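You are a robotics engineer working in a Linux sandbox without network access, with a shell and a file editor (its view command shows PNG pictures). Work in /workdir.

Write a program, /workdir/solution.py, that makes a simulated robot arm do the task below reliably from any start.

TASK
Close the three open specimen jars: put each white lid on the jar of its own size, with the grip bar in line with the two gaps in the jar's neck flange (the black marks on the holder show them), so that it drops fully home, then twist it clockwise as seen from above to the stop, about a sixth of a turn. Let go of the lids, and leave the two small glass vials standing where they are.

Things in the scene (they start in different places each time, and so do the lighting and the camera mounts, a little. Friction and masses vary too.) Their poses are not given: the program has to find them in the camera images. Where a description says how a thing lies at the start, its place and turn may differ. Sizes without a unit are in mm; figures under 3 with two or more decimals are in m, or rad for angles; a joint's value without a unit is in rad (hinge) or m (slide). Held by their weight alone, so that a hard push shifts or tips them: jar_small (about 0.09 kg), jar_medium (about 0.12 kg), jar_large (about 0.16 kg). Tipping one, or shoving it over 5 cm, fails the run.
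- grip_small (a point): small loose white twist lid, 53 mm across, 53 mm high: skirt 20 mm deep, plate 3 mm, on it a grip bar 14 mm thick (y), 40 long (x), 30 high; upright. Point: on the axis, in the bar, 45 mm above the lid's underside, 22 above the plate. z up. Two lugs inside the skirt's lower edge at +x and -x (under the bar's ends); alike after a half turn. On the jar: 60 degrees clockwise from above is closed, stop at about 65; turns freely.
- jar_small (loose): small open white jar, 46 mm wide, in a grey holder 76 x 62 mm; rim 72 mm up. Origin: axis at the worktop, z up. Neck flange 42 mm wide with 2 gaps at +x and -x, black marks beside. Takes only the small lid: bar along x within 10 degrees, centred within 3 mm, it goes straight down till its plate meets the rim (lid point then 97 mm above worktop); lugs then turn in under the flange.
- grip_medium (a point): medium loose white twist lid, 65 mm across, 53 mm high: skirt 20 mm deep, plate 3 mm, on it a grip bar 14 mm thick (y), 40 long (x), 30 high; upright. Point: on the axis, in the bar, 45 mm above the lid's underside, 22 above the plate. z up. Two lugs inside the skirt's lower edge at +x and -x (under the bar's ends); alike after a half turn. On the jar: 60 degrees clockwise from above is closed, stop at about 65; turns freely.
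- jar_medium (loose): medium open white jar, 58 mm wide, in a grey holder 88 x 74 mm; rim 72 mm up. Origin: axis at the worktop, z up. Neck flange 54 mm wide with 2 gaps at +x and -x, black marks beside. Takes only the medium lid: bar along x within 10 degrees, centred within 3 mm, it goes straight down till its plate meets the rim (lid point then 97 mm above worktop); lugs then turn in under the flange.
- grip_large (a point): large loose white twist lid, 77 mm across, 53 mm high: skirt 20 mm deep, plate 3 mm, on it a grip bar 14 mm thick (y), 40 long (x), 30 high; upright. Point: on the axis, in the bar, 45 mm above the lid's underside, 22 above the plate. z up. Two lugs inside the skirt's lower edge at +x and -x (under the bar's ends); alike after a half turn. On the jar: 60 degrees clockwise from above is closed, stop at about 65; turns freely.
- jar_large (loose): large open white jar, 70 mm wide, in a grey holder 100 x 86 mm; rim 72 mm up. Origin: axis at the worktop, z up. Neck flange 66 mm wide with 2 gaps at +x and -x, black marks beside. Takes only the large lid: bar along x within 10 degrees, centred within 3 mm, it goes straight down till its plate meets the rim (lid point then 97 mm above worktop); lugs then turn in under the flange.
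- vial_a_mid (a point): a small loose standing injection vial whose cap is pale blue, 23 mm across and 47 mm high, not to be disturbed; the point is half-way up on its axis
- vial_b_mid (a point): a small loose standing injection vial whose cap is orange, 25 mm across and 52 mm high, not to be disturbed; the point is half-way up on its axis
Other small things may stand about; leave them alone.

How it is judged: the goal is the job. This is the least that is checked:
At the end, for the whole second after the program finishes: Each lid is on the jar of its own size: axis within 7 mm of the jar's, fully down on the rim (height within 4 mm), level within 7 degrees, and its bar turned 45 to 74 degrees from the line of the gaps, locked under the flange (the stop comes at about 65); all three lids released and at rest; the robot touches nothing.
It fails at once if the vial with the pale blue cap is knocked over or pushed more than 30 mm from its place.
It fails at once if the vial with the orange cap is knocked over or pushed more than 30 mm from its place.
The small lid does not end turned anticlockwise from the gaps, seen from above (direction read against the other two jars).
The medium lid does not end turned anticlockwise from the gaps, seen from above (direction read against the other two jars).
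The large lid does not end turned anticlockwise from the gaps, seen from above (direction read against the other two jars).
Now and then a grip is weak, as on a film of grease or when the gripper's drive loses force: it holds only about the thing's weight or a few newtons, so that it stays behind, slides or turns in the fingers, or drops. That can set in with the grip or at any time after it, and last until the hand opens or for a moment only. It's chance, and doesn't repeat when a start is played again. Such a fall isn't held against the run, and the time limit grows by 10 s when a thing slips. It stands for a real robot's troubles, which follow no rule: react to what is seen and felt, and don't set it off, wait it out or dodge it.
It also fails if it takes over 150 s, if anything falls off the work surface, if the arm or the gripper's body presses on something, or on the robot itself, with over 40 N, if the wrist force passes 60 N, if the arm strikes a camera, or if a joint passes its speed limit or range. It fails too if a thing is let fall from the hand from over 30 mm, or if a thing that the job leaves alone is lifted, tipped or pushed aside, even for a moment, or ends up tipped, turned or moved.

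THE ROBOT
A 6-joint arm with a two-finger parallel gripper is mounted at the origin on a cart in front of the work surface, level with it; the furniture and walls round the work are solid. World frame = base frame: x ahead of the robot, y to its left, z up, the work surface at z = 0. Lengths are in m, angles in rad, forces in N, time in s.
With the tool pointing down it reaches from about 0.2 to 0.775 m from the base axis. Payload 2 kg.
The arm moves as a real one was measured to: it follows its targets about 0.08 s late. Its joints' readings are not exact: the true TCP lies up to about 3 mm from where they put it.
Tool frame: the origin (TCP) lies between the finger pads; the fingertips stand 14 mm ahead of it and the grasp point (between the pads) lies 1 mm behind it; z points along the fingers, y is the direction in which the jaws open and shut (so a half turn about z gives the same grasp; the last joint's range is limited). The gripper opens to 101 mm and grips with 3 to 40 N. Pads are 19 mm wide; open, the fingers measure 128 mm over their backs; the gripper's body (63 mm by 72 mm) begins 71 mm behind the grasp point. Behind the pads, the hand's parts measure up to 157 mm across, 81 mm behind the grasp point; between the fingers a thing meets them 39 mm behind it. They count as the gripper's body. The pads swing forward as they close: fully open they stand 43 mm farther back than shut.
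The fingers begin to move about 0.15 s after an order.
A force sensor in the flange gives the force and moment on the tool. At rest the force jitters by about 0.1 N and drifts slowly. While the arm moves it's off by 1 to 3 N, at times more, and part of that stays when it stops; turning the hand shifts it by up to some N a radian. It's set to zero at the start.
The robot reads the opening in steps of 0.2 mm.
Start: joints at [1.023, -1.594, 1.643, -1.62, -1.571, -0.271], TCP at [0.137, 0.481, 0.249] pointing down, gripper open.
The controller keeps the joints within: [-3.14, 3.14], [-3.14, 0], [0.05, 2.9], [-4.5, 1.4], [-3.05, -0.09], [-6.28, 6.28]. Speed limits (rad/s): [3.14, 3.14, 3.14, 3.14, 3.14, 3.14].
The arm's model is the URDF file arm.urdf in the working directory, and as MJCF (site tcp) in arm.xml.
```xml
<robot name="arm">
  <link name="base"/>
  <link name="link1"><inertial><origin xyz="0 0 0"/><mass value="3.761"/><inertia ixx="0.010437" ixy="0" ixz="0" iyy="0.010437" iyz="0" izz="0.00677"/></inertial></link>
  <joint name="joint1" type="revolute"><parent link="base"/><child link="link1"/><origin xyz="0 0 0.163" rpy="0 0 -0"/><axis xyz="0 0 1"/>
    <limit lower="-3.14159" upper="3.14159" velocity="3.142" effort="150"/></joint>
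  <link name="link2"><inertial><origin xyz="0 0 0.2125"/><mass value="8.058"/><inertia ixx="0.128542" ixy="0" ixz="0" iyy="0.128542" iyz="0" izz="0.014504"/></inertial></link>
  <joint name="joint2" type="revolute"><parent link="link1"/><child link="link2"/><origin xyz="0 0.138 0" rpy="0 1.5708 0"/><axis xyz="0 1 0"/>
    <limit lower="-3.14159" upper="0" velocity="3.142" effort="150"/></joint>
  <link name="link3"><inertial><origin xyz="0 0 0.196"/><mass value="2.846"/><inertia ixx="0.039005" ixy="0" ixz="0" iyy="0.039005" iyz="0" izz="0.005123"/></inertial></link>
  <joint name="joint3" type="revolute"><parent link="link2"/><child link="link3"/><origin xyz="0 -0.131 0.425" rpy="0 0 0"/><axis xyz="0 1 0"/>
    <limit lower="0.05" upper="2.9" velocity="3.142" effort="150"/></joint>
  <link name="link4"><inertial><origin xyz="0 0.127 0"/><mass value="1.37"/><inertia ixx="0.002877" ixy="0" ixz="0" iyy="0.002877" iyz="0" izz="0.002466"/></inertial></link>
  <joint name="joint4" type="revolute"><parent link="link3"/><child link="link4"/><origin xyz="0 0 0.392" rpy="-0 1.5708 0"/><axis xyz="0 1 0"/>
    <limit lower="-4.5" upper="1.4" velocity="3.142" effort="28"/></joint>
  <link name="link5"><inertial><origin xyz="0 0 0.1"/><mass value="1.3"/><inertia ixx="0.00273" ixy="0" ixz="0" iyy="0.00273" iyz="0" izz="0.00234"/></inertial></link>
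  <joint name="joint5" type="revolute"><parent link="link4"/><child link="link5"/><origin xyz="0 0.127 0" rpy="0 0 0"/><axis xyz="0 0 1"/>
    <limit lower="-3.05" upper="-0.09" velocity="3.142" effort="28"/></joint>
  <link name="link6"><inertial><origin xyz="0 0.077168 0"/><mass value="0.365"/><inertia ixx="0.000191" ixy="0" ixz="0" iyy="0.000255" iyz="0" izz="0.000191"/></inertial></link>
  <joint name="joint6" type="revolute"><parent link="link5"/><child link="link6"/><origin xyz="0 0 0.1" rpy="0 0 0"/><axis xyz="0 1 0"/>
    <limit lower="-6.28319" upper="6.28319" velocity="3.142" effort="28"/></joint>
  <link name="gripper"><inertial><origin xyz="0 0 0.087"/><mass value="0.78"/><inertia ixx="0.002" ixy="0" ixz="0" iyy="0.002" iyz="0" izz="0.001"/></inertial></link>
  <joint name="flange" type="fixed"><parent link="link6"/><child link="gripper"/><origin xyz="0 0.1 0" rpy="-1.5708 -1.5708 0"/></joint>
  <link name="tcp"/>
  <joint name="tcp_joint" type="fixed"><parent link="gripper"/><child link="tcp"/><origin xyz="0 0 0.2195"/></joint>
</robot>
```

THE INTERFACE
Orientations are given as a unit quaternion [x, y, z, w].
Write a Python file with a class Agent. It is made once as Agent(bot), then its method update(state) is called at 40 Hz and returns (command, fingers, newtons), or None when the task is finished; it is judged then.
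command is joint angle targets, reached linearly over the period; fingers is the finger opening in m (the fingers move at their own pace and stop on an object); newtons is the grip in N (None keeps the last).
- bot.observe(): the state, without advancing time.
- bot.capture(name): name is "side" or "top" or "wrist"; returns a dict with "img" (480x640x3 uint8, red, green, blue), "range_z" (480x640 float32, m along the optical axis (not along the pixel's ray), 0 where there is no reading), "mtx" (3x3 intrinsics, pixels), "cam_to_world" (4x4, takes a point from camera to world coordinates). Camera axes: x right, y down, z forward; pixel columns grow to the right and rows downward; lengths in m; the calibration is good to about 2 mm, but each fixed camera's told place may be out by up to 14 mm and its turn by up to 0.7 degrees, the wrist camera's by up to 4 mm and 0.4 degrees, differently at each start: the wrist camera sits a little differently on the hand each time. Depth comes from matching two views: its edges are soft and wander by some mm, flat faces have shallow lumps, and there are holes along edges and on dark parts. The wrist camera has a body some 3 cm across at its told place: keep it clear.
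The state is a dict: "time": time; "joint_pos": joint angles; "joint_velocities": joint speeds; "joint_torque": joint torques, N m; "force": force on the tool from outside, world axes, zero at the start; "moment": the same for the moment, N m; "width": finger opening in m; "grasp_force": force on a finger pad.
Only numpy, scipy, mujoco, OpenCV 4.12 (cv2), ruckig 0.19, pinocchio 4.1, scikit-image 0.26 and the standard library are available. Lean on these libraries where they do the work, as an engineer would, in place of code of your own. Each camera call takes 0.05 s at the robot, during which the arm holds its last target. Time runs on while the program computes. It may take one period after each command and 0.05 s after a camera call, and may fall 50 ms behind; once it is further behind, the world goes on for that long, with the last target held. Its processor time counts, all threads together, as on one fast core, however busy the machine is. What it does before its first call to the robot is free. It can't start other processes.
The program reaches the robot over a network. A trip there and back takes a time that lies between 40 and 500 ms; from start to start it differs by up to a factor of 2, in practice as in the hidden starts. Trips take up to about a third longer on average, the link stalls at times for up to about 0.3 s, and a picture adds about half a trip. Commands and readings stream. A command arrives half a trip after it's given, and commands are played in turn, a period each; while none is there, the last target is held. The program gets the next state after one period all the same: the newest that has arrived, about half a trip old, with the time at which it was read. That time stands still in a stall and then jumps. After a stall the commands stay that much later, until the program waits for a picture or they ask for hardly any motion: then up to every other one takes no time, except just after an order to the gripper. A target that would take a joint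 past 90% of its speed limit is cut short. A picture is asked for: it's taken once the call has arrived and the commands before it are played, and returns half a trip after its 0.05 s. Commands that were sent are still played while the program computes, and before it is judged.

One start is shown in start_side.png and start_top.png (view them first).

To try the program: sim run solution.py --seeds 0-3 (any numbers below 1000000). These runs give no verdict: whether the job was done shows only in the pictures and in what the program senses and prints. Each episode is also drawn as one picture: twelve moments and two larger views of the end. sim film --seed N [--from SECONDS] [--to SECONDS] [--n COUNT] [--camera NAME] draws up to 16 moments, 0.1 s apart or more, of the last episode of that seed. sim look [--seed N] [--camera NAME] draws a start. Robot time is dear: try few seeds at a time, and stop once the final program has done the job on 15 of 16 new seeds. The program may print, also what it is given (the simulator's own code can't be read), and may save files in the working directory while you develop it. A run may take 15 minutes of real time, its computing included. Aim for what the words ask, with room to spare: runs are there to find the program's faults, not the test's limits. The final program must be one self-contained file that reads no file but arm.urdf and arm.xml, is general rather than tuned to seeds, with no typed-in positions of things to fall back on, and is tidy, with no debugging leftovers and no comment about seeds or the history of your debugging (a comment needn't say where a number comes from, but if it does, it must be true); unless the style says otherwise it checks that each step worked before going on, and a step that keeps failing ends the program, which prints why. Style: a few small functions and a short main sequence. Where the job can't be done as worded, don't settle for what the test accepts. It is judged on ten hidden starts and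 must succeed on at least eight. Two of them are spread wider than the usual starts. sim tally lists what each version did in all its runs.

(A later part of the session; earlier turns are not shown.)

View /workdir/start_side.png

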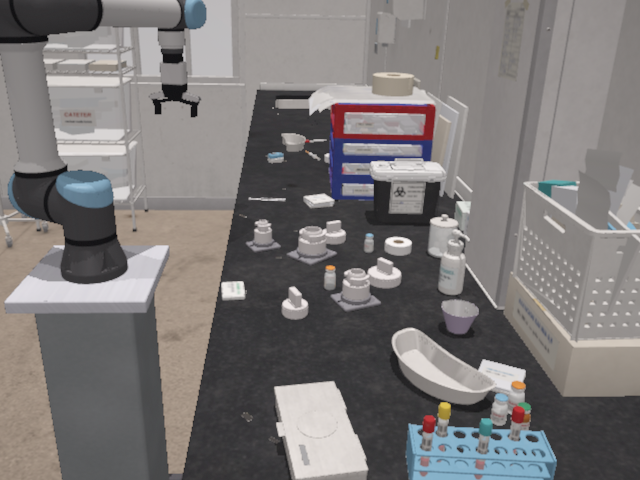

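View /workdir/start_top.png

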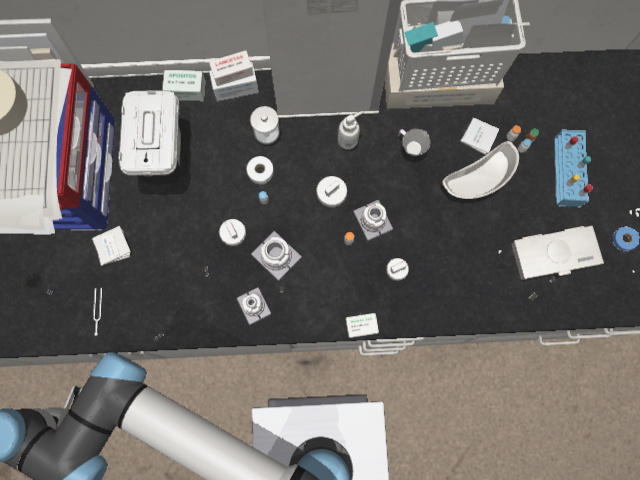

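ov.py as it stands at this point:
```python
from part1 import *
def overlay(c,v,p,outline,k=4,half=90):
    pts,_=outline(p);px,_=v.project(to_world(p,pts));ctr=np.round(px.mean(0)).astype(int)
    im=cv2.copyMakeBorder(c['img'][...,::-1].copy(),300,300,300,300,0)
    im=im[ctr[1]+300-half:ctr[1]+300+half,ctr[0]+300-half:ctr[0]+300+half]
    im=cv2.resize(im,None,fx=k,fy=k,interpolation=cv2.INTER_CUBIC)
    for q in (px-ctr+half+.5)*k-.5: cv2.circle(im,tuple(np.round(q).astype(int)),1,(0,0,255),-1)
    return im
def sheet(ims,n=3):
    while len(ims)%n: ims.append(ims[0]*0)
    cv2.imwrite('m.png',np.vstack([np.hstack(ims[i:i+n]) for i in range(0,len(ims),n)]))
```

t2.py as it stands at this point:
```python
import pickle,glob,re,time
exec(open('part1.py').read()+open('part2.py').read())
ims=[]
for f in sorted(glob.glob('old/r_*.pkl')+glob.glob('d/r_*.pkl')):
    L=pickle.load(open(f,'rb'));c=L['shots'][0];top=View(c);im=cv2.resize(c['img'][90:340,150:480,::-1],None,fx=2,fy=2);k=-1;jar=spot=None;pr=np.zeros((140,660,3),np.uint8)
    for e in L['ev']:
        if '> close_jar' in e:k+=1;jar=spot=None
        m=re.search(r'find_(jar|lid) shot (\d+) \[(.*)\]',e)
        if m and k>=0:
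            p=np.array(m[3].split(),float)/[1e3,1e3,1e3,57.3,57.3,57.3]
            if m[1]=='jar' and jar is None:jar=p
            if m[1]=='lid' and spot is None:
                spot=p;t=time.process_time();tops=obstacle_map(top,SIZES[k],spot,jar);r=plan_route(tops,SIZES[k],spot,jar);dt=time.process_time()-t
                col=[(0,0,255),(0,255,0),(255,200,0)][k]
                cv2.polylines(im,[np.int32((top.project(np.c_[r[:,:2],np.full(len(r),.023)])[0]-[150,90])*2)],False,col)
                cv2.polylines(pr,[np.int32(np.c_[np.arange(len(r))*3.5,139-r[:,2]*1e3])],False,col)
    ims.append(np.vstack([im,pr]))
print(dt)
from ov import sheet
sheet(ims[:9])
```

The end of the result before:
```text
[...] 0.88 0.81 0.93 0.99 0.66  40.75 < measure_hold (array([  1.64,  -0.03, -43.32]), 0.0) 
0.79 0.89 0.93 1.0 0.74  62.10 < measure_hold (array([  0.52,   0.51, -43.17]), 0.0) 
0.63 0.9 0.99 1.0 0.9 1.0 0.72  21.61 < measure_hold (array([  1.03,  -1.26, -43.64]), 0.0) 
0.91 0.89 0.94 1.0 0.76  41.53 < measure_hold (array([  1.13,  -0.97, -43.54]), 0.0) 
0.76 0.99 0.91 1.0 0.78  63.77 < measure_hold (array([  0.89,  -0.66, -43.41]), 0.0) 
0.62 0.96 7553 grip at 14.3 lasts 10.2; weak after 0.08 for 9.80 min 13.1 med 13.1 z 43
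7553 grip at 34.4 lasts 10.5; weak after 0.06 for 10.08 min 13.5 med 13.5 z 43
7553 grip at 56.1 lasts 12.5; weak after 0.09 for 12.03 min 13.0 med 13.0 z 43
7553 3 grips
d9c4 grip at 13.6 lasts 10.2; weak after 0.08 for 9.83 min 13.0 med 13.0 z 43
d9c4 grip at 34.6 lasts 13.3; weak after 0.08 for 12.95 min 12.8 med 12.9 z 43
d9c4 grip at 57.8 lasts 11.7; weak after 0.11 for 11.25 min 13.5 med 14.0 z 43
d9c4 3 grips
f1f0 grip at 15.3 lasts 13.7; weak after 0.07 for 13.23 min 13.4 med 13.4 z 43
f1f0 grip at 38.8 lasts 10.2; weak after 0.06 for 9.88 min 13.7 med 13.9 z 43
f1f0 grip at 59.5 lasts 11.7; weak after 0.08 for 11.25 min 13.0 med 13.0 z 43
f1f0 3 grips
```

```bash
cd /workdir; python3 - <<'E'
import glob,re,pickle,numpy as np
np.set_printoptions(precision=1,suppress=True)
for f in sorted(glob.glob('d/r*.txt')):
    t=open(f).read();L=np.array(pickle.load(open(f[:-3]+'pkl','rb'))['log'])
    for b in t.split('> close_jar')[1:]:
        J=[np.array(x.split(),float) for x in re.findall(r'find_jar shot \d+ \[(.*)\]',b)]
        a=float(re.search(r'(\S+) < measure',b)[1]);e=float(re.search(r'(\S+) < seat',b)[1]);S=L[(L[:,0]>a)&(L[:,0]<e)];F=S[:,10:13]-S[0,10:13];k=np.argmax(F[:,2]>3)
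        print('jar moved',(J[-1]-J[0])[[0,1,3]],'max|F| before rim',np.abs(F[:k-3]).max(0),'touch z - final z %.1f'%((S[k,9]-S[-1,3])*1e3))
E
cat part1.py part2.py > solution.py; awk 'length>120' solution.py; sim run solution.py --seeds 200-215
```

```text
jar moved [-0.3  1.  -1.3] max|F| before rim [1.  1.1 1.4] touch z - final z -0.5
jar moved [-0.1  0.9 -1.1] max|F| before rim [0.7 1.1 0.9] touch z - final z -0.5
jar moved [ 0.   0.7 -0.6] max|F| before rim [1.2 0.9 0.9] touch z - final z -0.4
jar moved [-0.2  0.5 -1.5] max|F| before rim [1.  1.  0.9] touch z - final z -0.2
jar moved [ 0.   0.8 -1.7] max|F| before rim [1.  1.5 1. ] touch z - final z -0.2
jar moved [ 0.1  1.  -1.2] max|F| before rim [0.6 0.6 1.2] touch z - final z -0.2
jar moved [-0.2 -0.3 -2.4] max|F| before rim [1.1 0.8 0.7] touch z - final z -0.9
jar moved [ 0.3  0.1 -2.1] max|F| before rim [0.9 1.2 1.1] touch z - final z -0.8
jar moved [ 0.9 -0.3 -0.7] max|F| before rim [0.9 0.9 1.1] touch z - final z -0.7
seed 200: ran (71.09 s, 0.81 s of it while the program computed)
  peaks (forces smoothed over 0.04 s; joint_speed as a share of its limit): {'wrist_N': 14.73, 'joint_speed': 0.5}
  printed:
    small jar closed, lid turned 68 degrees
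    medium jar closed, lid turned 66 degrees
    large jar closed, lid turned 69 degrees
seed 201: ran (73.25 s, 0.98 s of it while the program computed)
  peaks (forces smoothed over 0.04 s; joint_speed as a share of its limit): {'wrist_N': 17.91, 'joint_speed': 0.62}
  printed:
    small jar closed, lid turned 63 degrees
    medium jar closed, lid turned 66 degrees
    large jar closed, lid turned 65 degrees
seed 202: ran (86.73 s, 1.06 s of it while the program computed)
  peaks (forces smoothed over 0.04 s; joint_speed as a share of its limit): {'wrist_N': 18.74, 'joint_speed': 0.58}
  printed:
    small lid: the grip weakened, so the lid was set down
    small jar closed, lid turned 64 degrees
    medium jar closed, lid turned 64 degrees
    large jar closed, lid turned 65 degrees
seed 203: ran (81.83 s, 0.95 s of it while the program computed)
  peaks (forces smoothed over 0.04 s; joint_speed as a share of its limit): {'wrist_N': 19.42, 'joint_speed': 0.53}
  printed:
    small jar closed, lid turned 64 degrees
    medium jar closed, lid turned 65 degrees
    large jar closed, lid turned 64 degrees
seed 204: ran (85.17 s, 1.22 s of it while the program computed)
  peaks (forces smoothed over 0.04 s; joint_speed as a share of its limit): {'wrist_N': 13.11, 'joint_speed': 0.6}
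  printed:
    small jar closed, lid turned 64 degrees
    medium lid: the grip weakened, so the lid was set down
    medium jar closed, lid turned 66 degrees
    large jar closed, lid turned 66 degrees
seed 205: ran (74.38 s, 0.98 s of it while the program computed)
  peaks (forces smoothed over 0.04 s; joint_speed as a share of its limit): {'wrist_N': 14.68, 'joint_speed': 0.5}
  printed:
    small jar closed, lid turned 61 degrees
    medium jar closed, lid turned 63 degrees
    large jar closed, lid turned 64 degrees
seed 206: ran (74.45 s, 1.02 s of it while the program computed)
  peaks (forces smoothed over 0.04 s; joint_speed as a share of its limit): {'wrist_N': 18.13, 'joint_speed': 0.61}
  printed:
    small jar closed, lid turned 61 degrees
    medium jar closed, lid turned 64 degrees
    large jar closed, lid turned 65 degrees
seed 207: ran (88.98 s, 1.32 s of it while the program computed)
  peaks (forces smoothed over 0.04 s; joint_speed as a share of its limit): {'wrist_N': 20.22, 'joint_speed': 0.5}
  printed:
    small lid: the rim was not felt under the lid
    small jar closed, lid turned 60 degrees
    medium jar closed, lid turned 62 degrees
    large jar closed, lid turned 62 degrees
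seed 208: ran (75.23 s, 1.07 s of it while the program computed)
  peaks (forces smoothed over 0.04 s; joint_speed as a share of its limit): {'wrist_N': 15.56, 'joint_speed': 0.5}
  printed:
    small jar closed, lid turned 65 degrees
    medium jar closed, lid turned 65 degrees
    large jar closed, lid turned 64 degrees
seed 209: ran (76.93 s, 1.31 s of it while the program computed)
  peaks (forces smoothed over 0.04 s; joint_speed as a share of its limit): {'wrist_N': 15.02, 'joint_speed': 0.5}
  printed:
    small jar closed, lid turned 61 degrees
    medium jar closed, lid turned 65 degrees
    large jar closed, lid turned 65 degrees
seed 210: ran (76.08 s, 1.12 s of it while the program computed)
  peaks (forces smoothed over 0.04 s; joint_speed as a share of its limit): {'wrist_N': 14.69, 'joint_speed': 0.51}
  printed:
    small jar closed, lid turned 65 degrees
    medium jar closed, lid turned 65 degrees
    large jar closed, lid turned 65 degrees
seed 211: ran (88.51 s, 1.27 s of it while the program computed)
  peaks (forces smoothed over 0.04 s; joint_speed as a share of its limit): {'wrist_N': 23.06, 'joint_speed': 0.5}
  printed:
    small lid: the grip weakened, so the lid was set down
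    small jar closed, lid turned 62 degrees
    medium jar closed, lid turned 64 degrees
    large jar closed, lid turned 65 degrees
seed 212: ran (79.83 s, 1.12 s of it while the program computed)
  peaks (forces smoothed over 0.04 s; joint_speed as a share of its limit): {'wrist_N': 14.39, 'joint_speed': 0.5}
  printed:
    small jar closed, lid turned 64 degrees
    medium jar closed, lid turned 63 degrees
    large jar closed, lid turned 65 degrees
seed 213: ran (83.13 s, 1.21 s of it while the program computed)
  peaks (forces smoothed over 0.04 s; joint_speed as a share of its limit): {'wrist_N': 14.13, 'joint_speed': 0.5}
  printed:
    small jar closed, lid turned 62 degrees
    medium jar closed, lid turned 64 degrees
    large lid: the grip weakened, so the lid was set down
    large jar closed, lid turned 65 degrees
seed 214: ran (76.29 s, 1.09 s of it while the program computed)
  peaks (forces smoothed over 0.04 s; joint_speed as a share of its limit): {'wrist_N': 13.36, 'joint_speed': 0.51}
  printed:
    small jar closed, lid turned 66 degrees
    medium jar closed, lid turned 65 degrees
    large jar closed, lid turned 67 degrees
seed 215: ran (80.59 s, 1.19 s of it while the program computed)
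  peaks (forces smoothed over 0.04 s; joint_speed as a share of its limit): {'wrist_N': 18.69, 'joint_speed': 0.5}
  printed:
    small jar closed, lid turned 62 degrees
    medium jar closed, lid turned 63 degrees
    large jar closed, lid turned 63 degrees
seed 200 drawn, picture: /workdir/pics/film_61_200.png
seed 201 drawn, picture: /workdir/pics/film_61_201.png
seed 202 drawn, picture: /workdir/pics/film_61_202.png
seed 203 drawn, picture: /workdir/pics/film_61_203.png
seed 204 drawn, picture: /workdir/pics/film_61_204.png
seed 205 drawn, picture: /workdir/pics/film_61_205.png
seed 206 drawn, picture: /workdir/pics/film_61_206.png
seed 207 drawn, picture: /workdir/pics/film_61_207.png
seed 208 drawn, picture: /workdir/pics/film_61_208.png
seed 209 drawn, picture: /workdir/pics/film_61_209.png
seed 210 drawn, picture: /workdir/pics/film_61_210.png
seed 211 drawn, picture: /workdir/pics/film_61_211.png
seed 212 drawn, picture: /workdir/pics/film_61_212.png
seed 213 drawn, picture: /workdir/pics/film_61_213.png
seed 214 drawn, picture: /workdir/pics/film_61_214.png
seed 215 drawn, picture: /workdir/pics/film_61_215.png
16 run
```

```bash
cd /workdir; for s in $(seq 200 215); do sim film --seed $s --camera side --n 2 >/dev/null; done; python3 - <<'E'
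import cv2,glob,numpy as np
from ov import sheet
f=glob.glob('pics/part_*_200.png')[0];print(cv2.imread(f).shape)
sheet([cv2.imread(f'pics/film_61_{s}.png')[675:][...] [:, :][::1,::1] for s in range(200,216)],2)
a=cv2.imread('m.png');h=a.shape[0]//2
cv2.imwrite('a.png',cv2.resize(a[:h],None,fx=.83,fy=.83,interpolation=cv2.INTER_AREA));cv2.imwrite('b.png',cv2.resize(a[h:],None,fx=.83,fy=.83,interpolation=cv2.INTER_AREA))
E
sim tally solution.py
```

View /workdir/a.png

View /workdir/b.png

```text
(450, 1200, 3)
version 1, probe0.py: 2 runs, on seeds 1-2; peak wrist force 0 N, highest fall 0 mm, largest shift of a thing to be left alone 0 mm
version 2, probe1.py: 1 runs, on seeds 1; peak wrist force 2 N, highest fall 0 mm, largest shift of a thing to be left alone 0 mm
version 3, dev.py: 1 runs, on seeds 1; peak wrist force 14 N, highest fall 0 mm, largest shift of a thing to be left alone 0 mm
version 4, dev.py: 6 runs, on seeds 2-7; peak wrist force 22 N, highest fall 0 mm, largest shift of a thing to be left alone 0 mm
version 5, devdrop.py: 4 runs, on seeds 8-11; peak wrist force 61 N, highest fall 97 mm, largest shift of a thing to be left alone 87 mm
version 6, devdrop.py: 4 runs, on seeds 12-15; peak wrist force 21 N, highest fall 56 mm, largest shift of a thing to be left alone 0 mm
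version 7, probe2.py: 24 runs, on seeds 100-123; peak wrist force 0 N, highest fall 0 mm, largest shift of a thing to be left alone 0 mm
version 8, dev.py: 3 runs, on seeds 106,110-111; peak wrist force 18 N, highest fall 0 mm, largest shift of a thing to be left alone 0 mm
version 9, solution.py as it stands: 16 runs, on seeds 200-215; peak wrist force 23 N, highest fall 0 mm, largest shift of a thing to be left alone 0 mm
```

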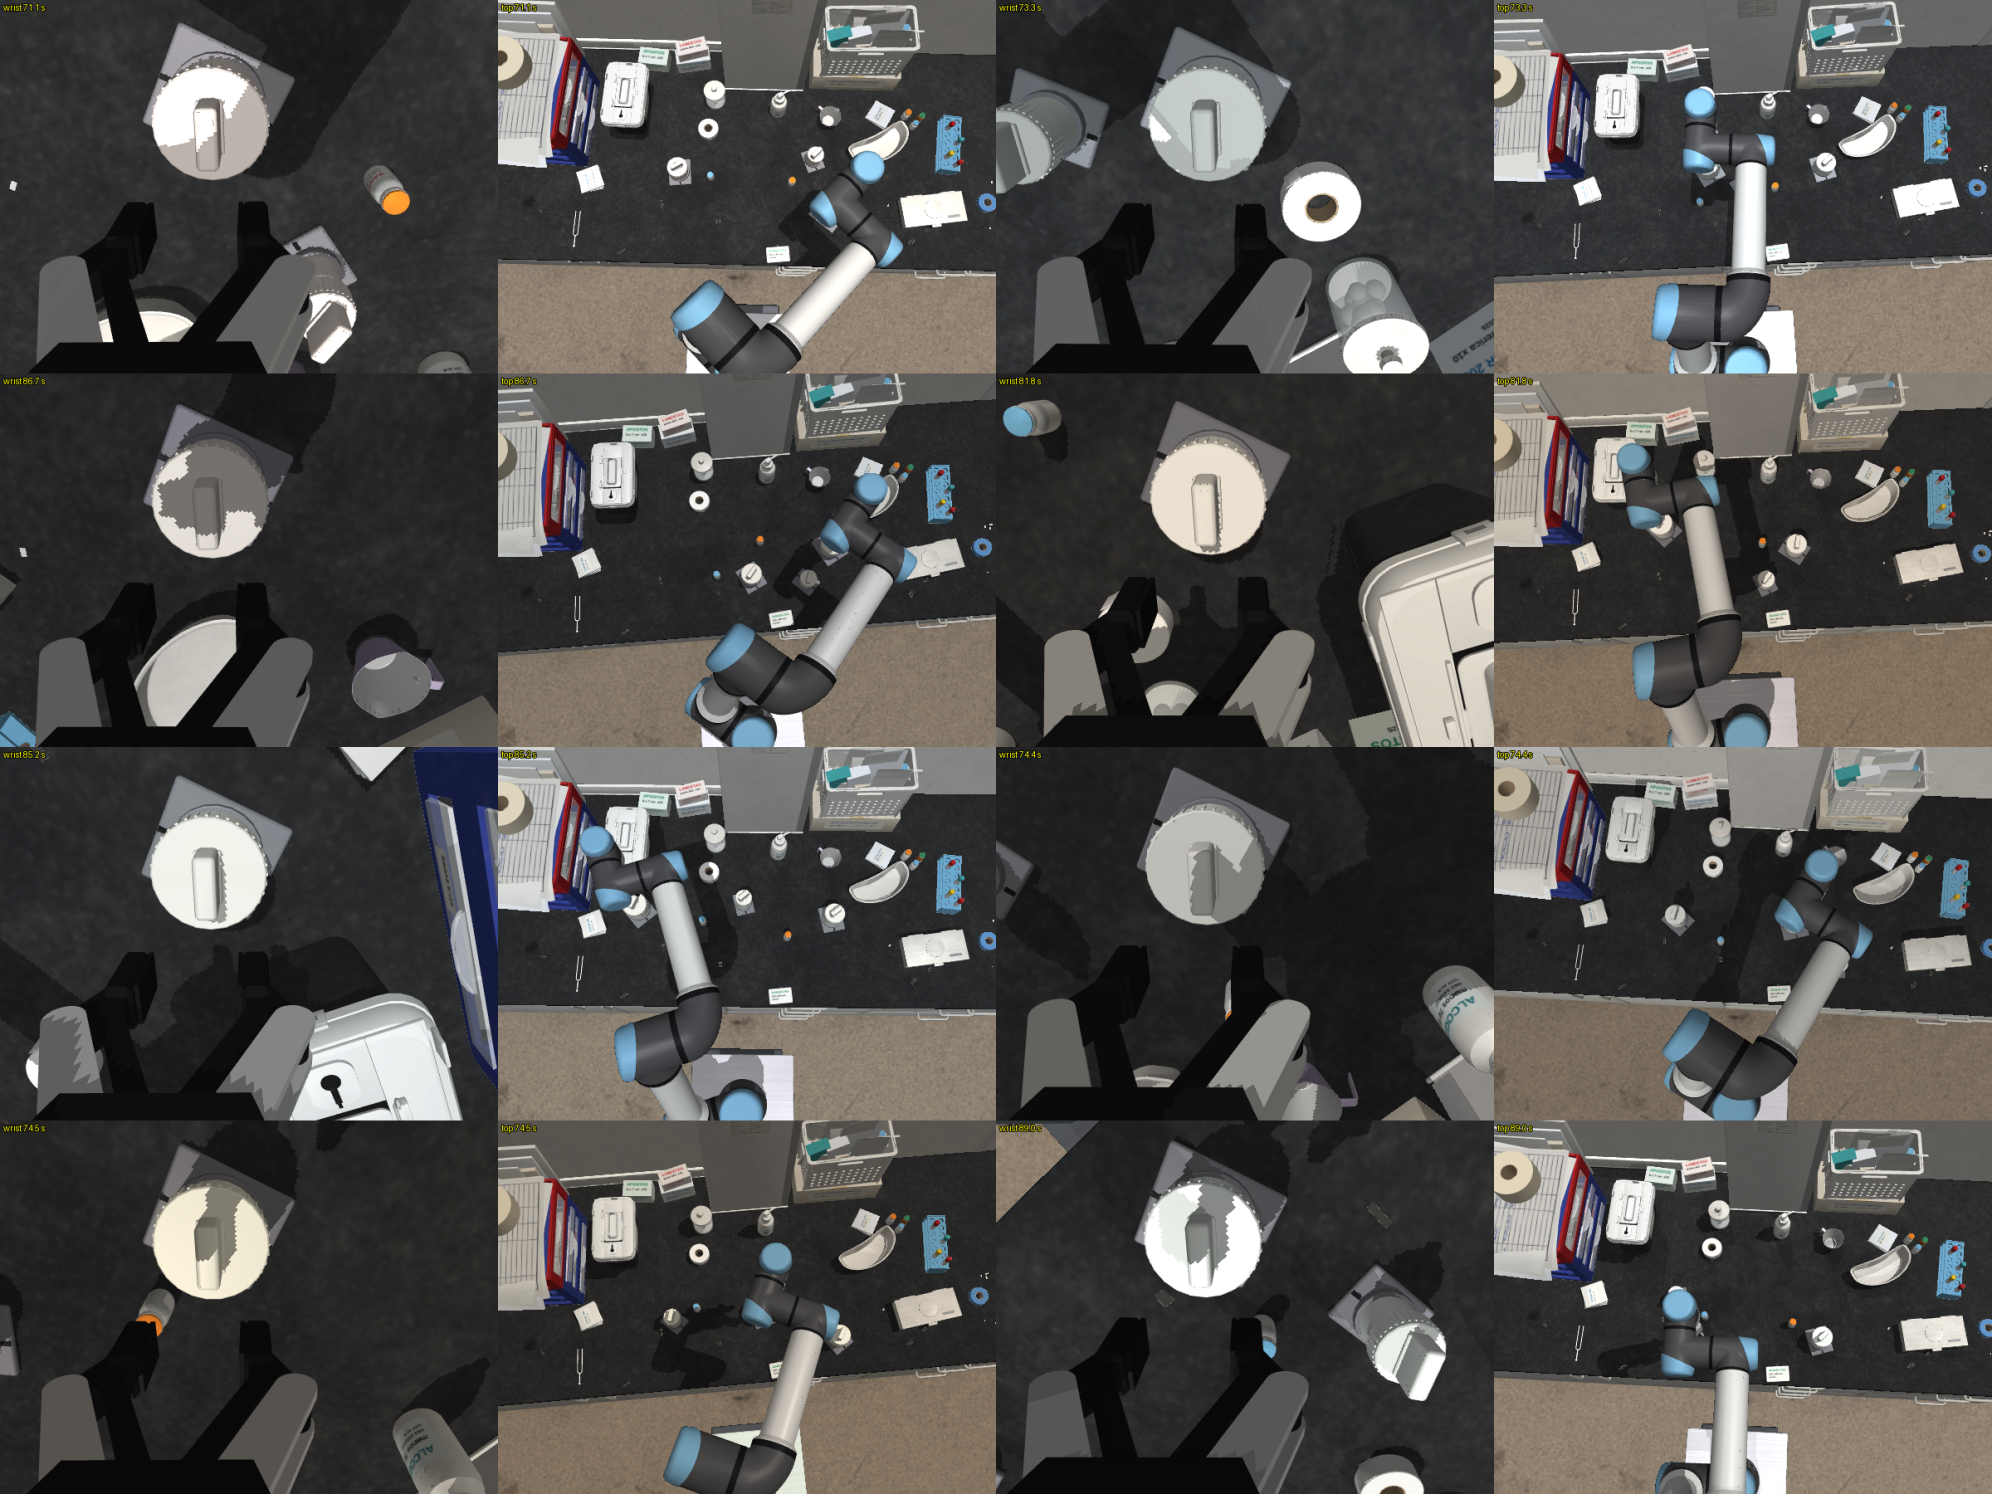

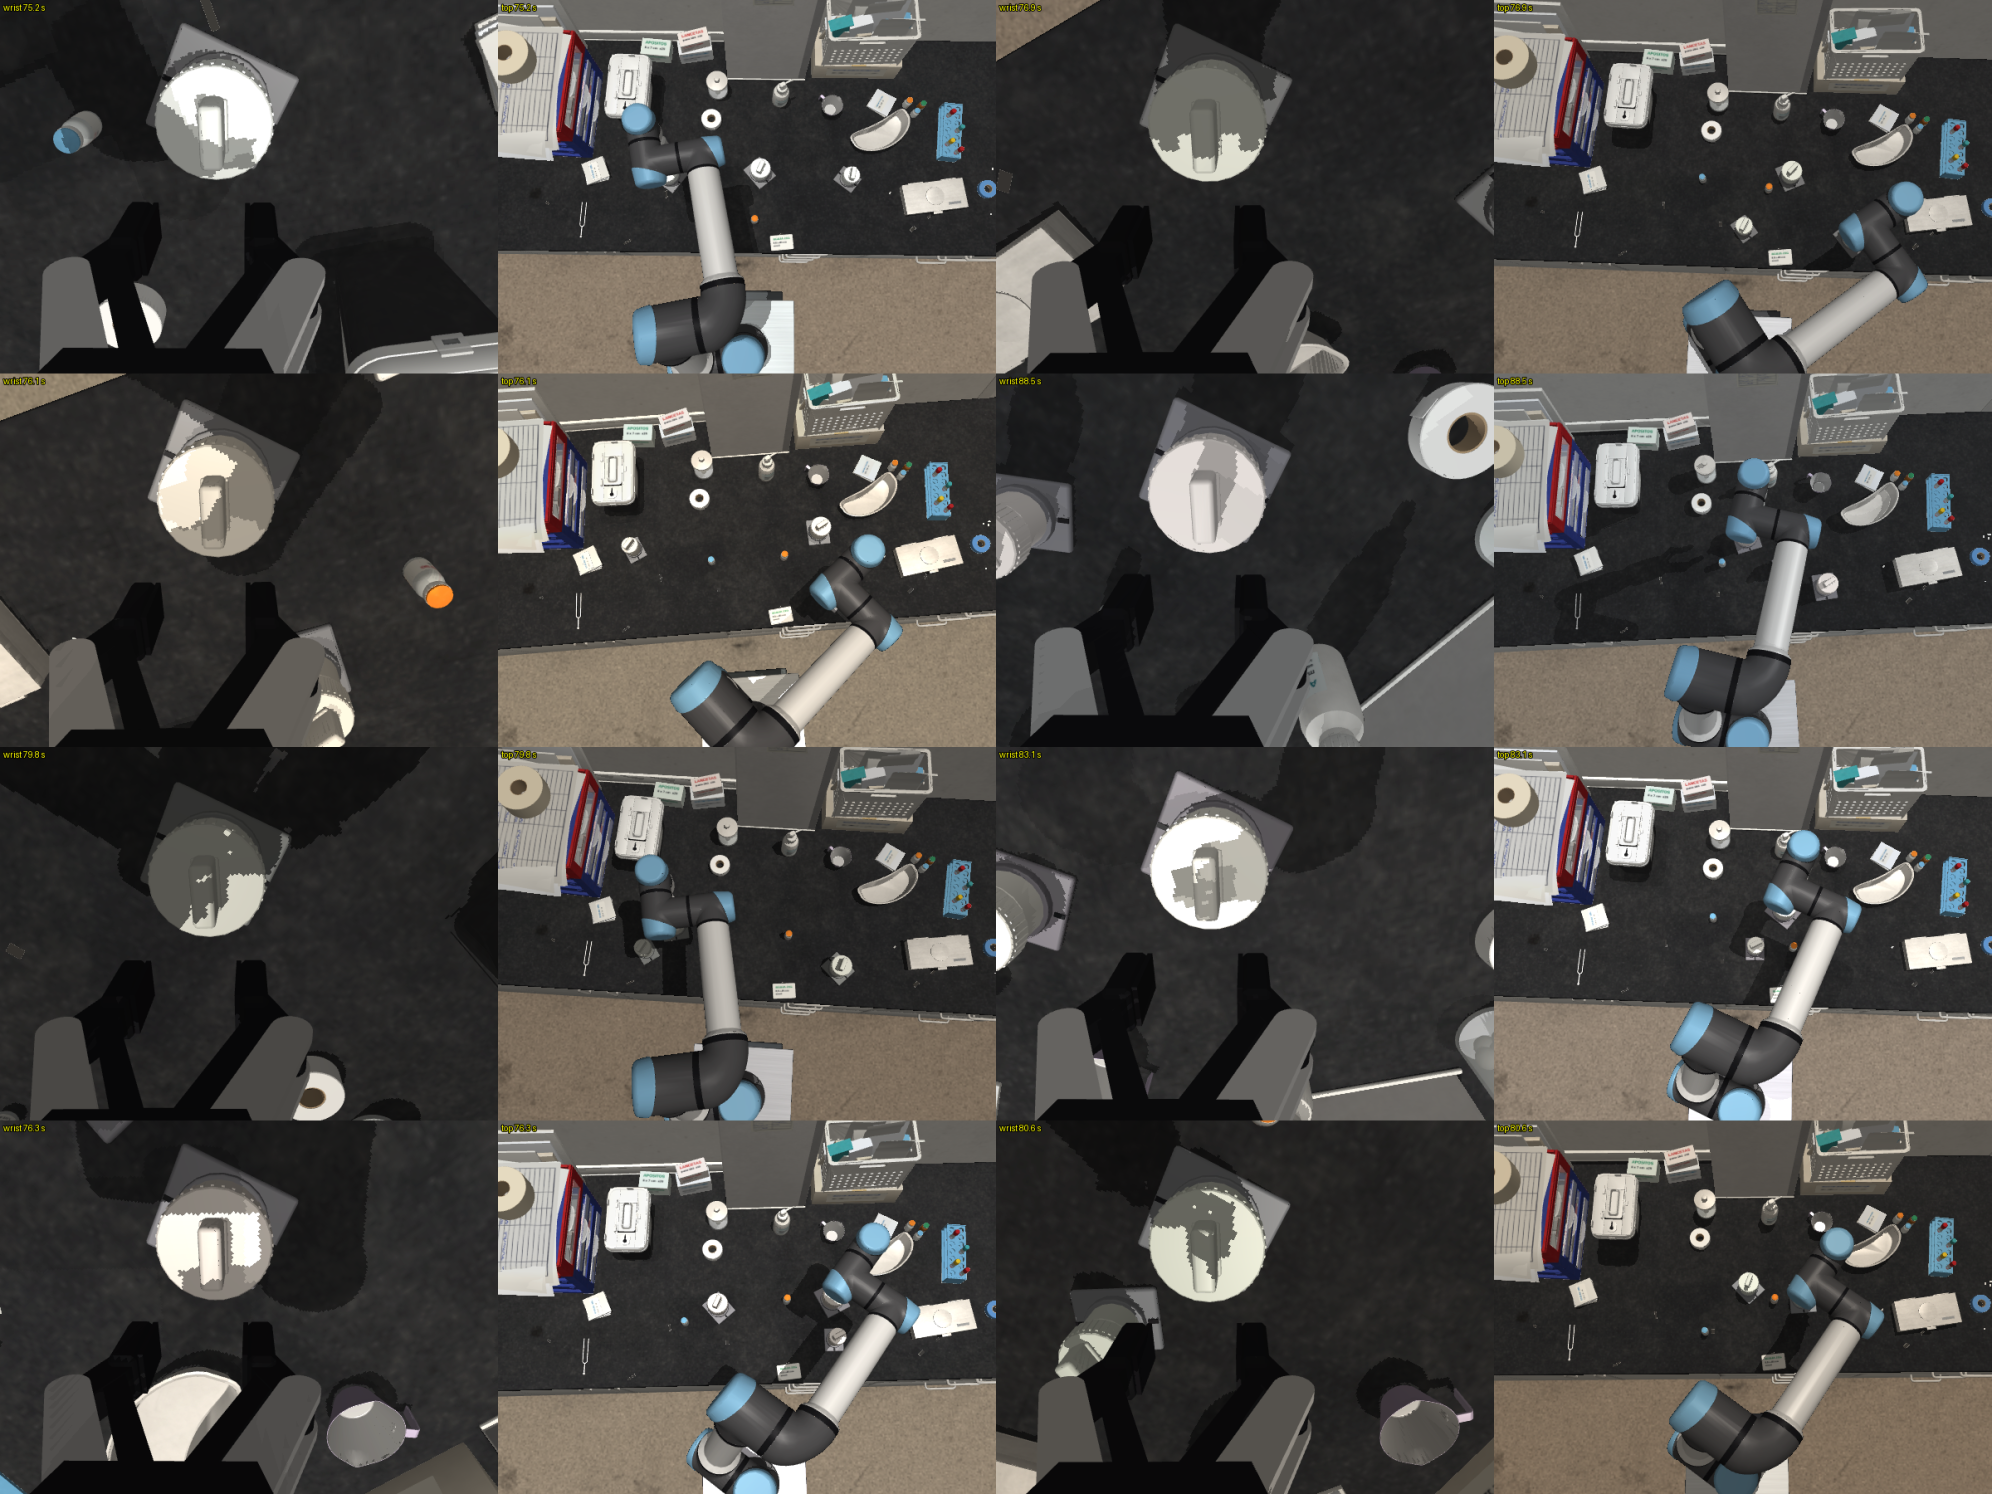

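```bash
cd /workdir; rm -rf d old __pycache__ part1.py part2.py hook.py drop.py dev.py devdrop.py probe?.py base.py t?.py v.py ov.py pl.py weak.py m.png m2.png a.png b.png c.png e.png; ls; sim tally solution.py | tail -1
```

```text
arm.urdf
arm.xml
pics
solution.py
start_side.png
start_top.png
version 9, solution.py as it stands: 16 runs, on seeds 200-215; peak wrist force 23 N, highest fall 0 mm, largest shift of a thing to be left alone 0 mm
```

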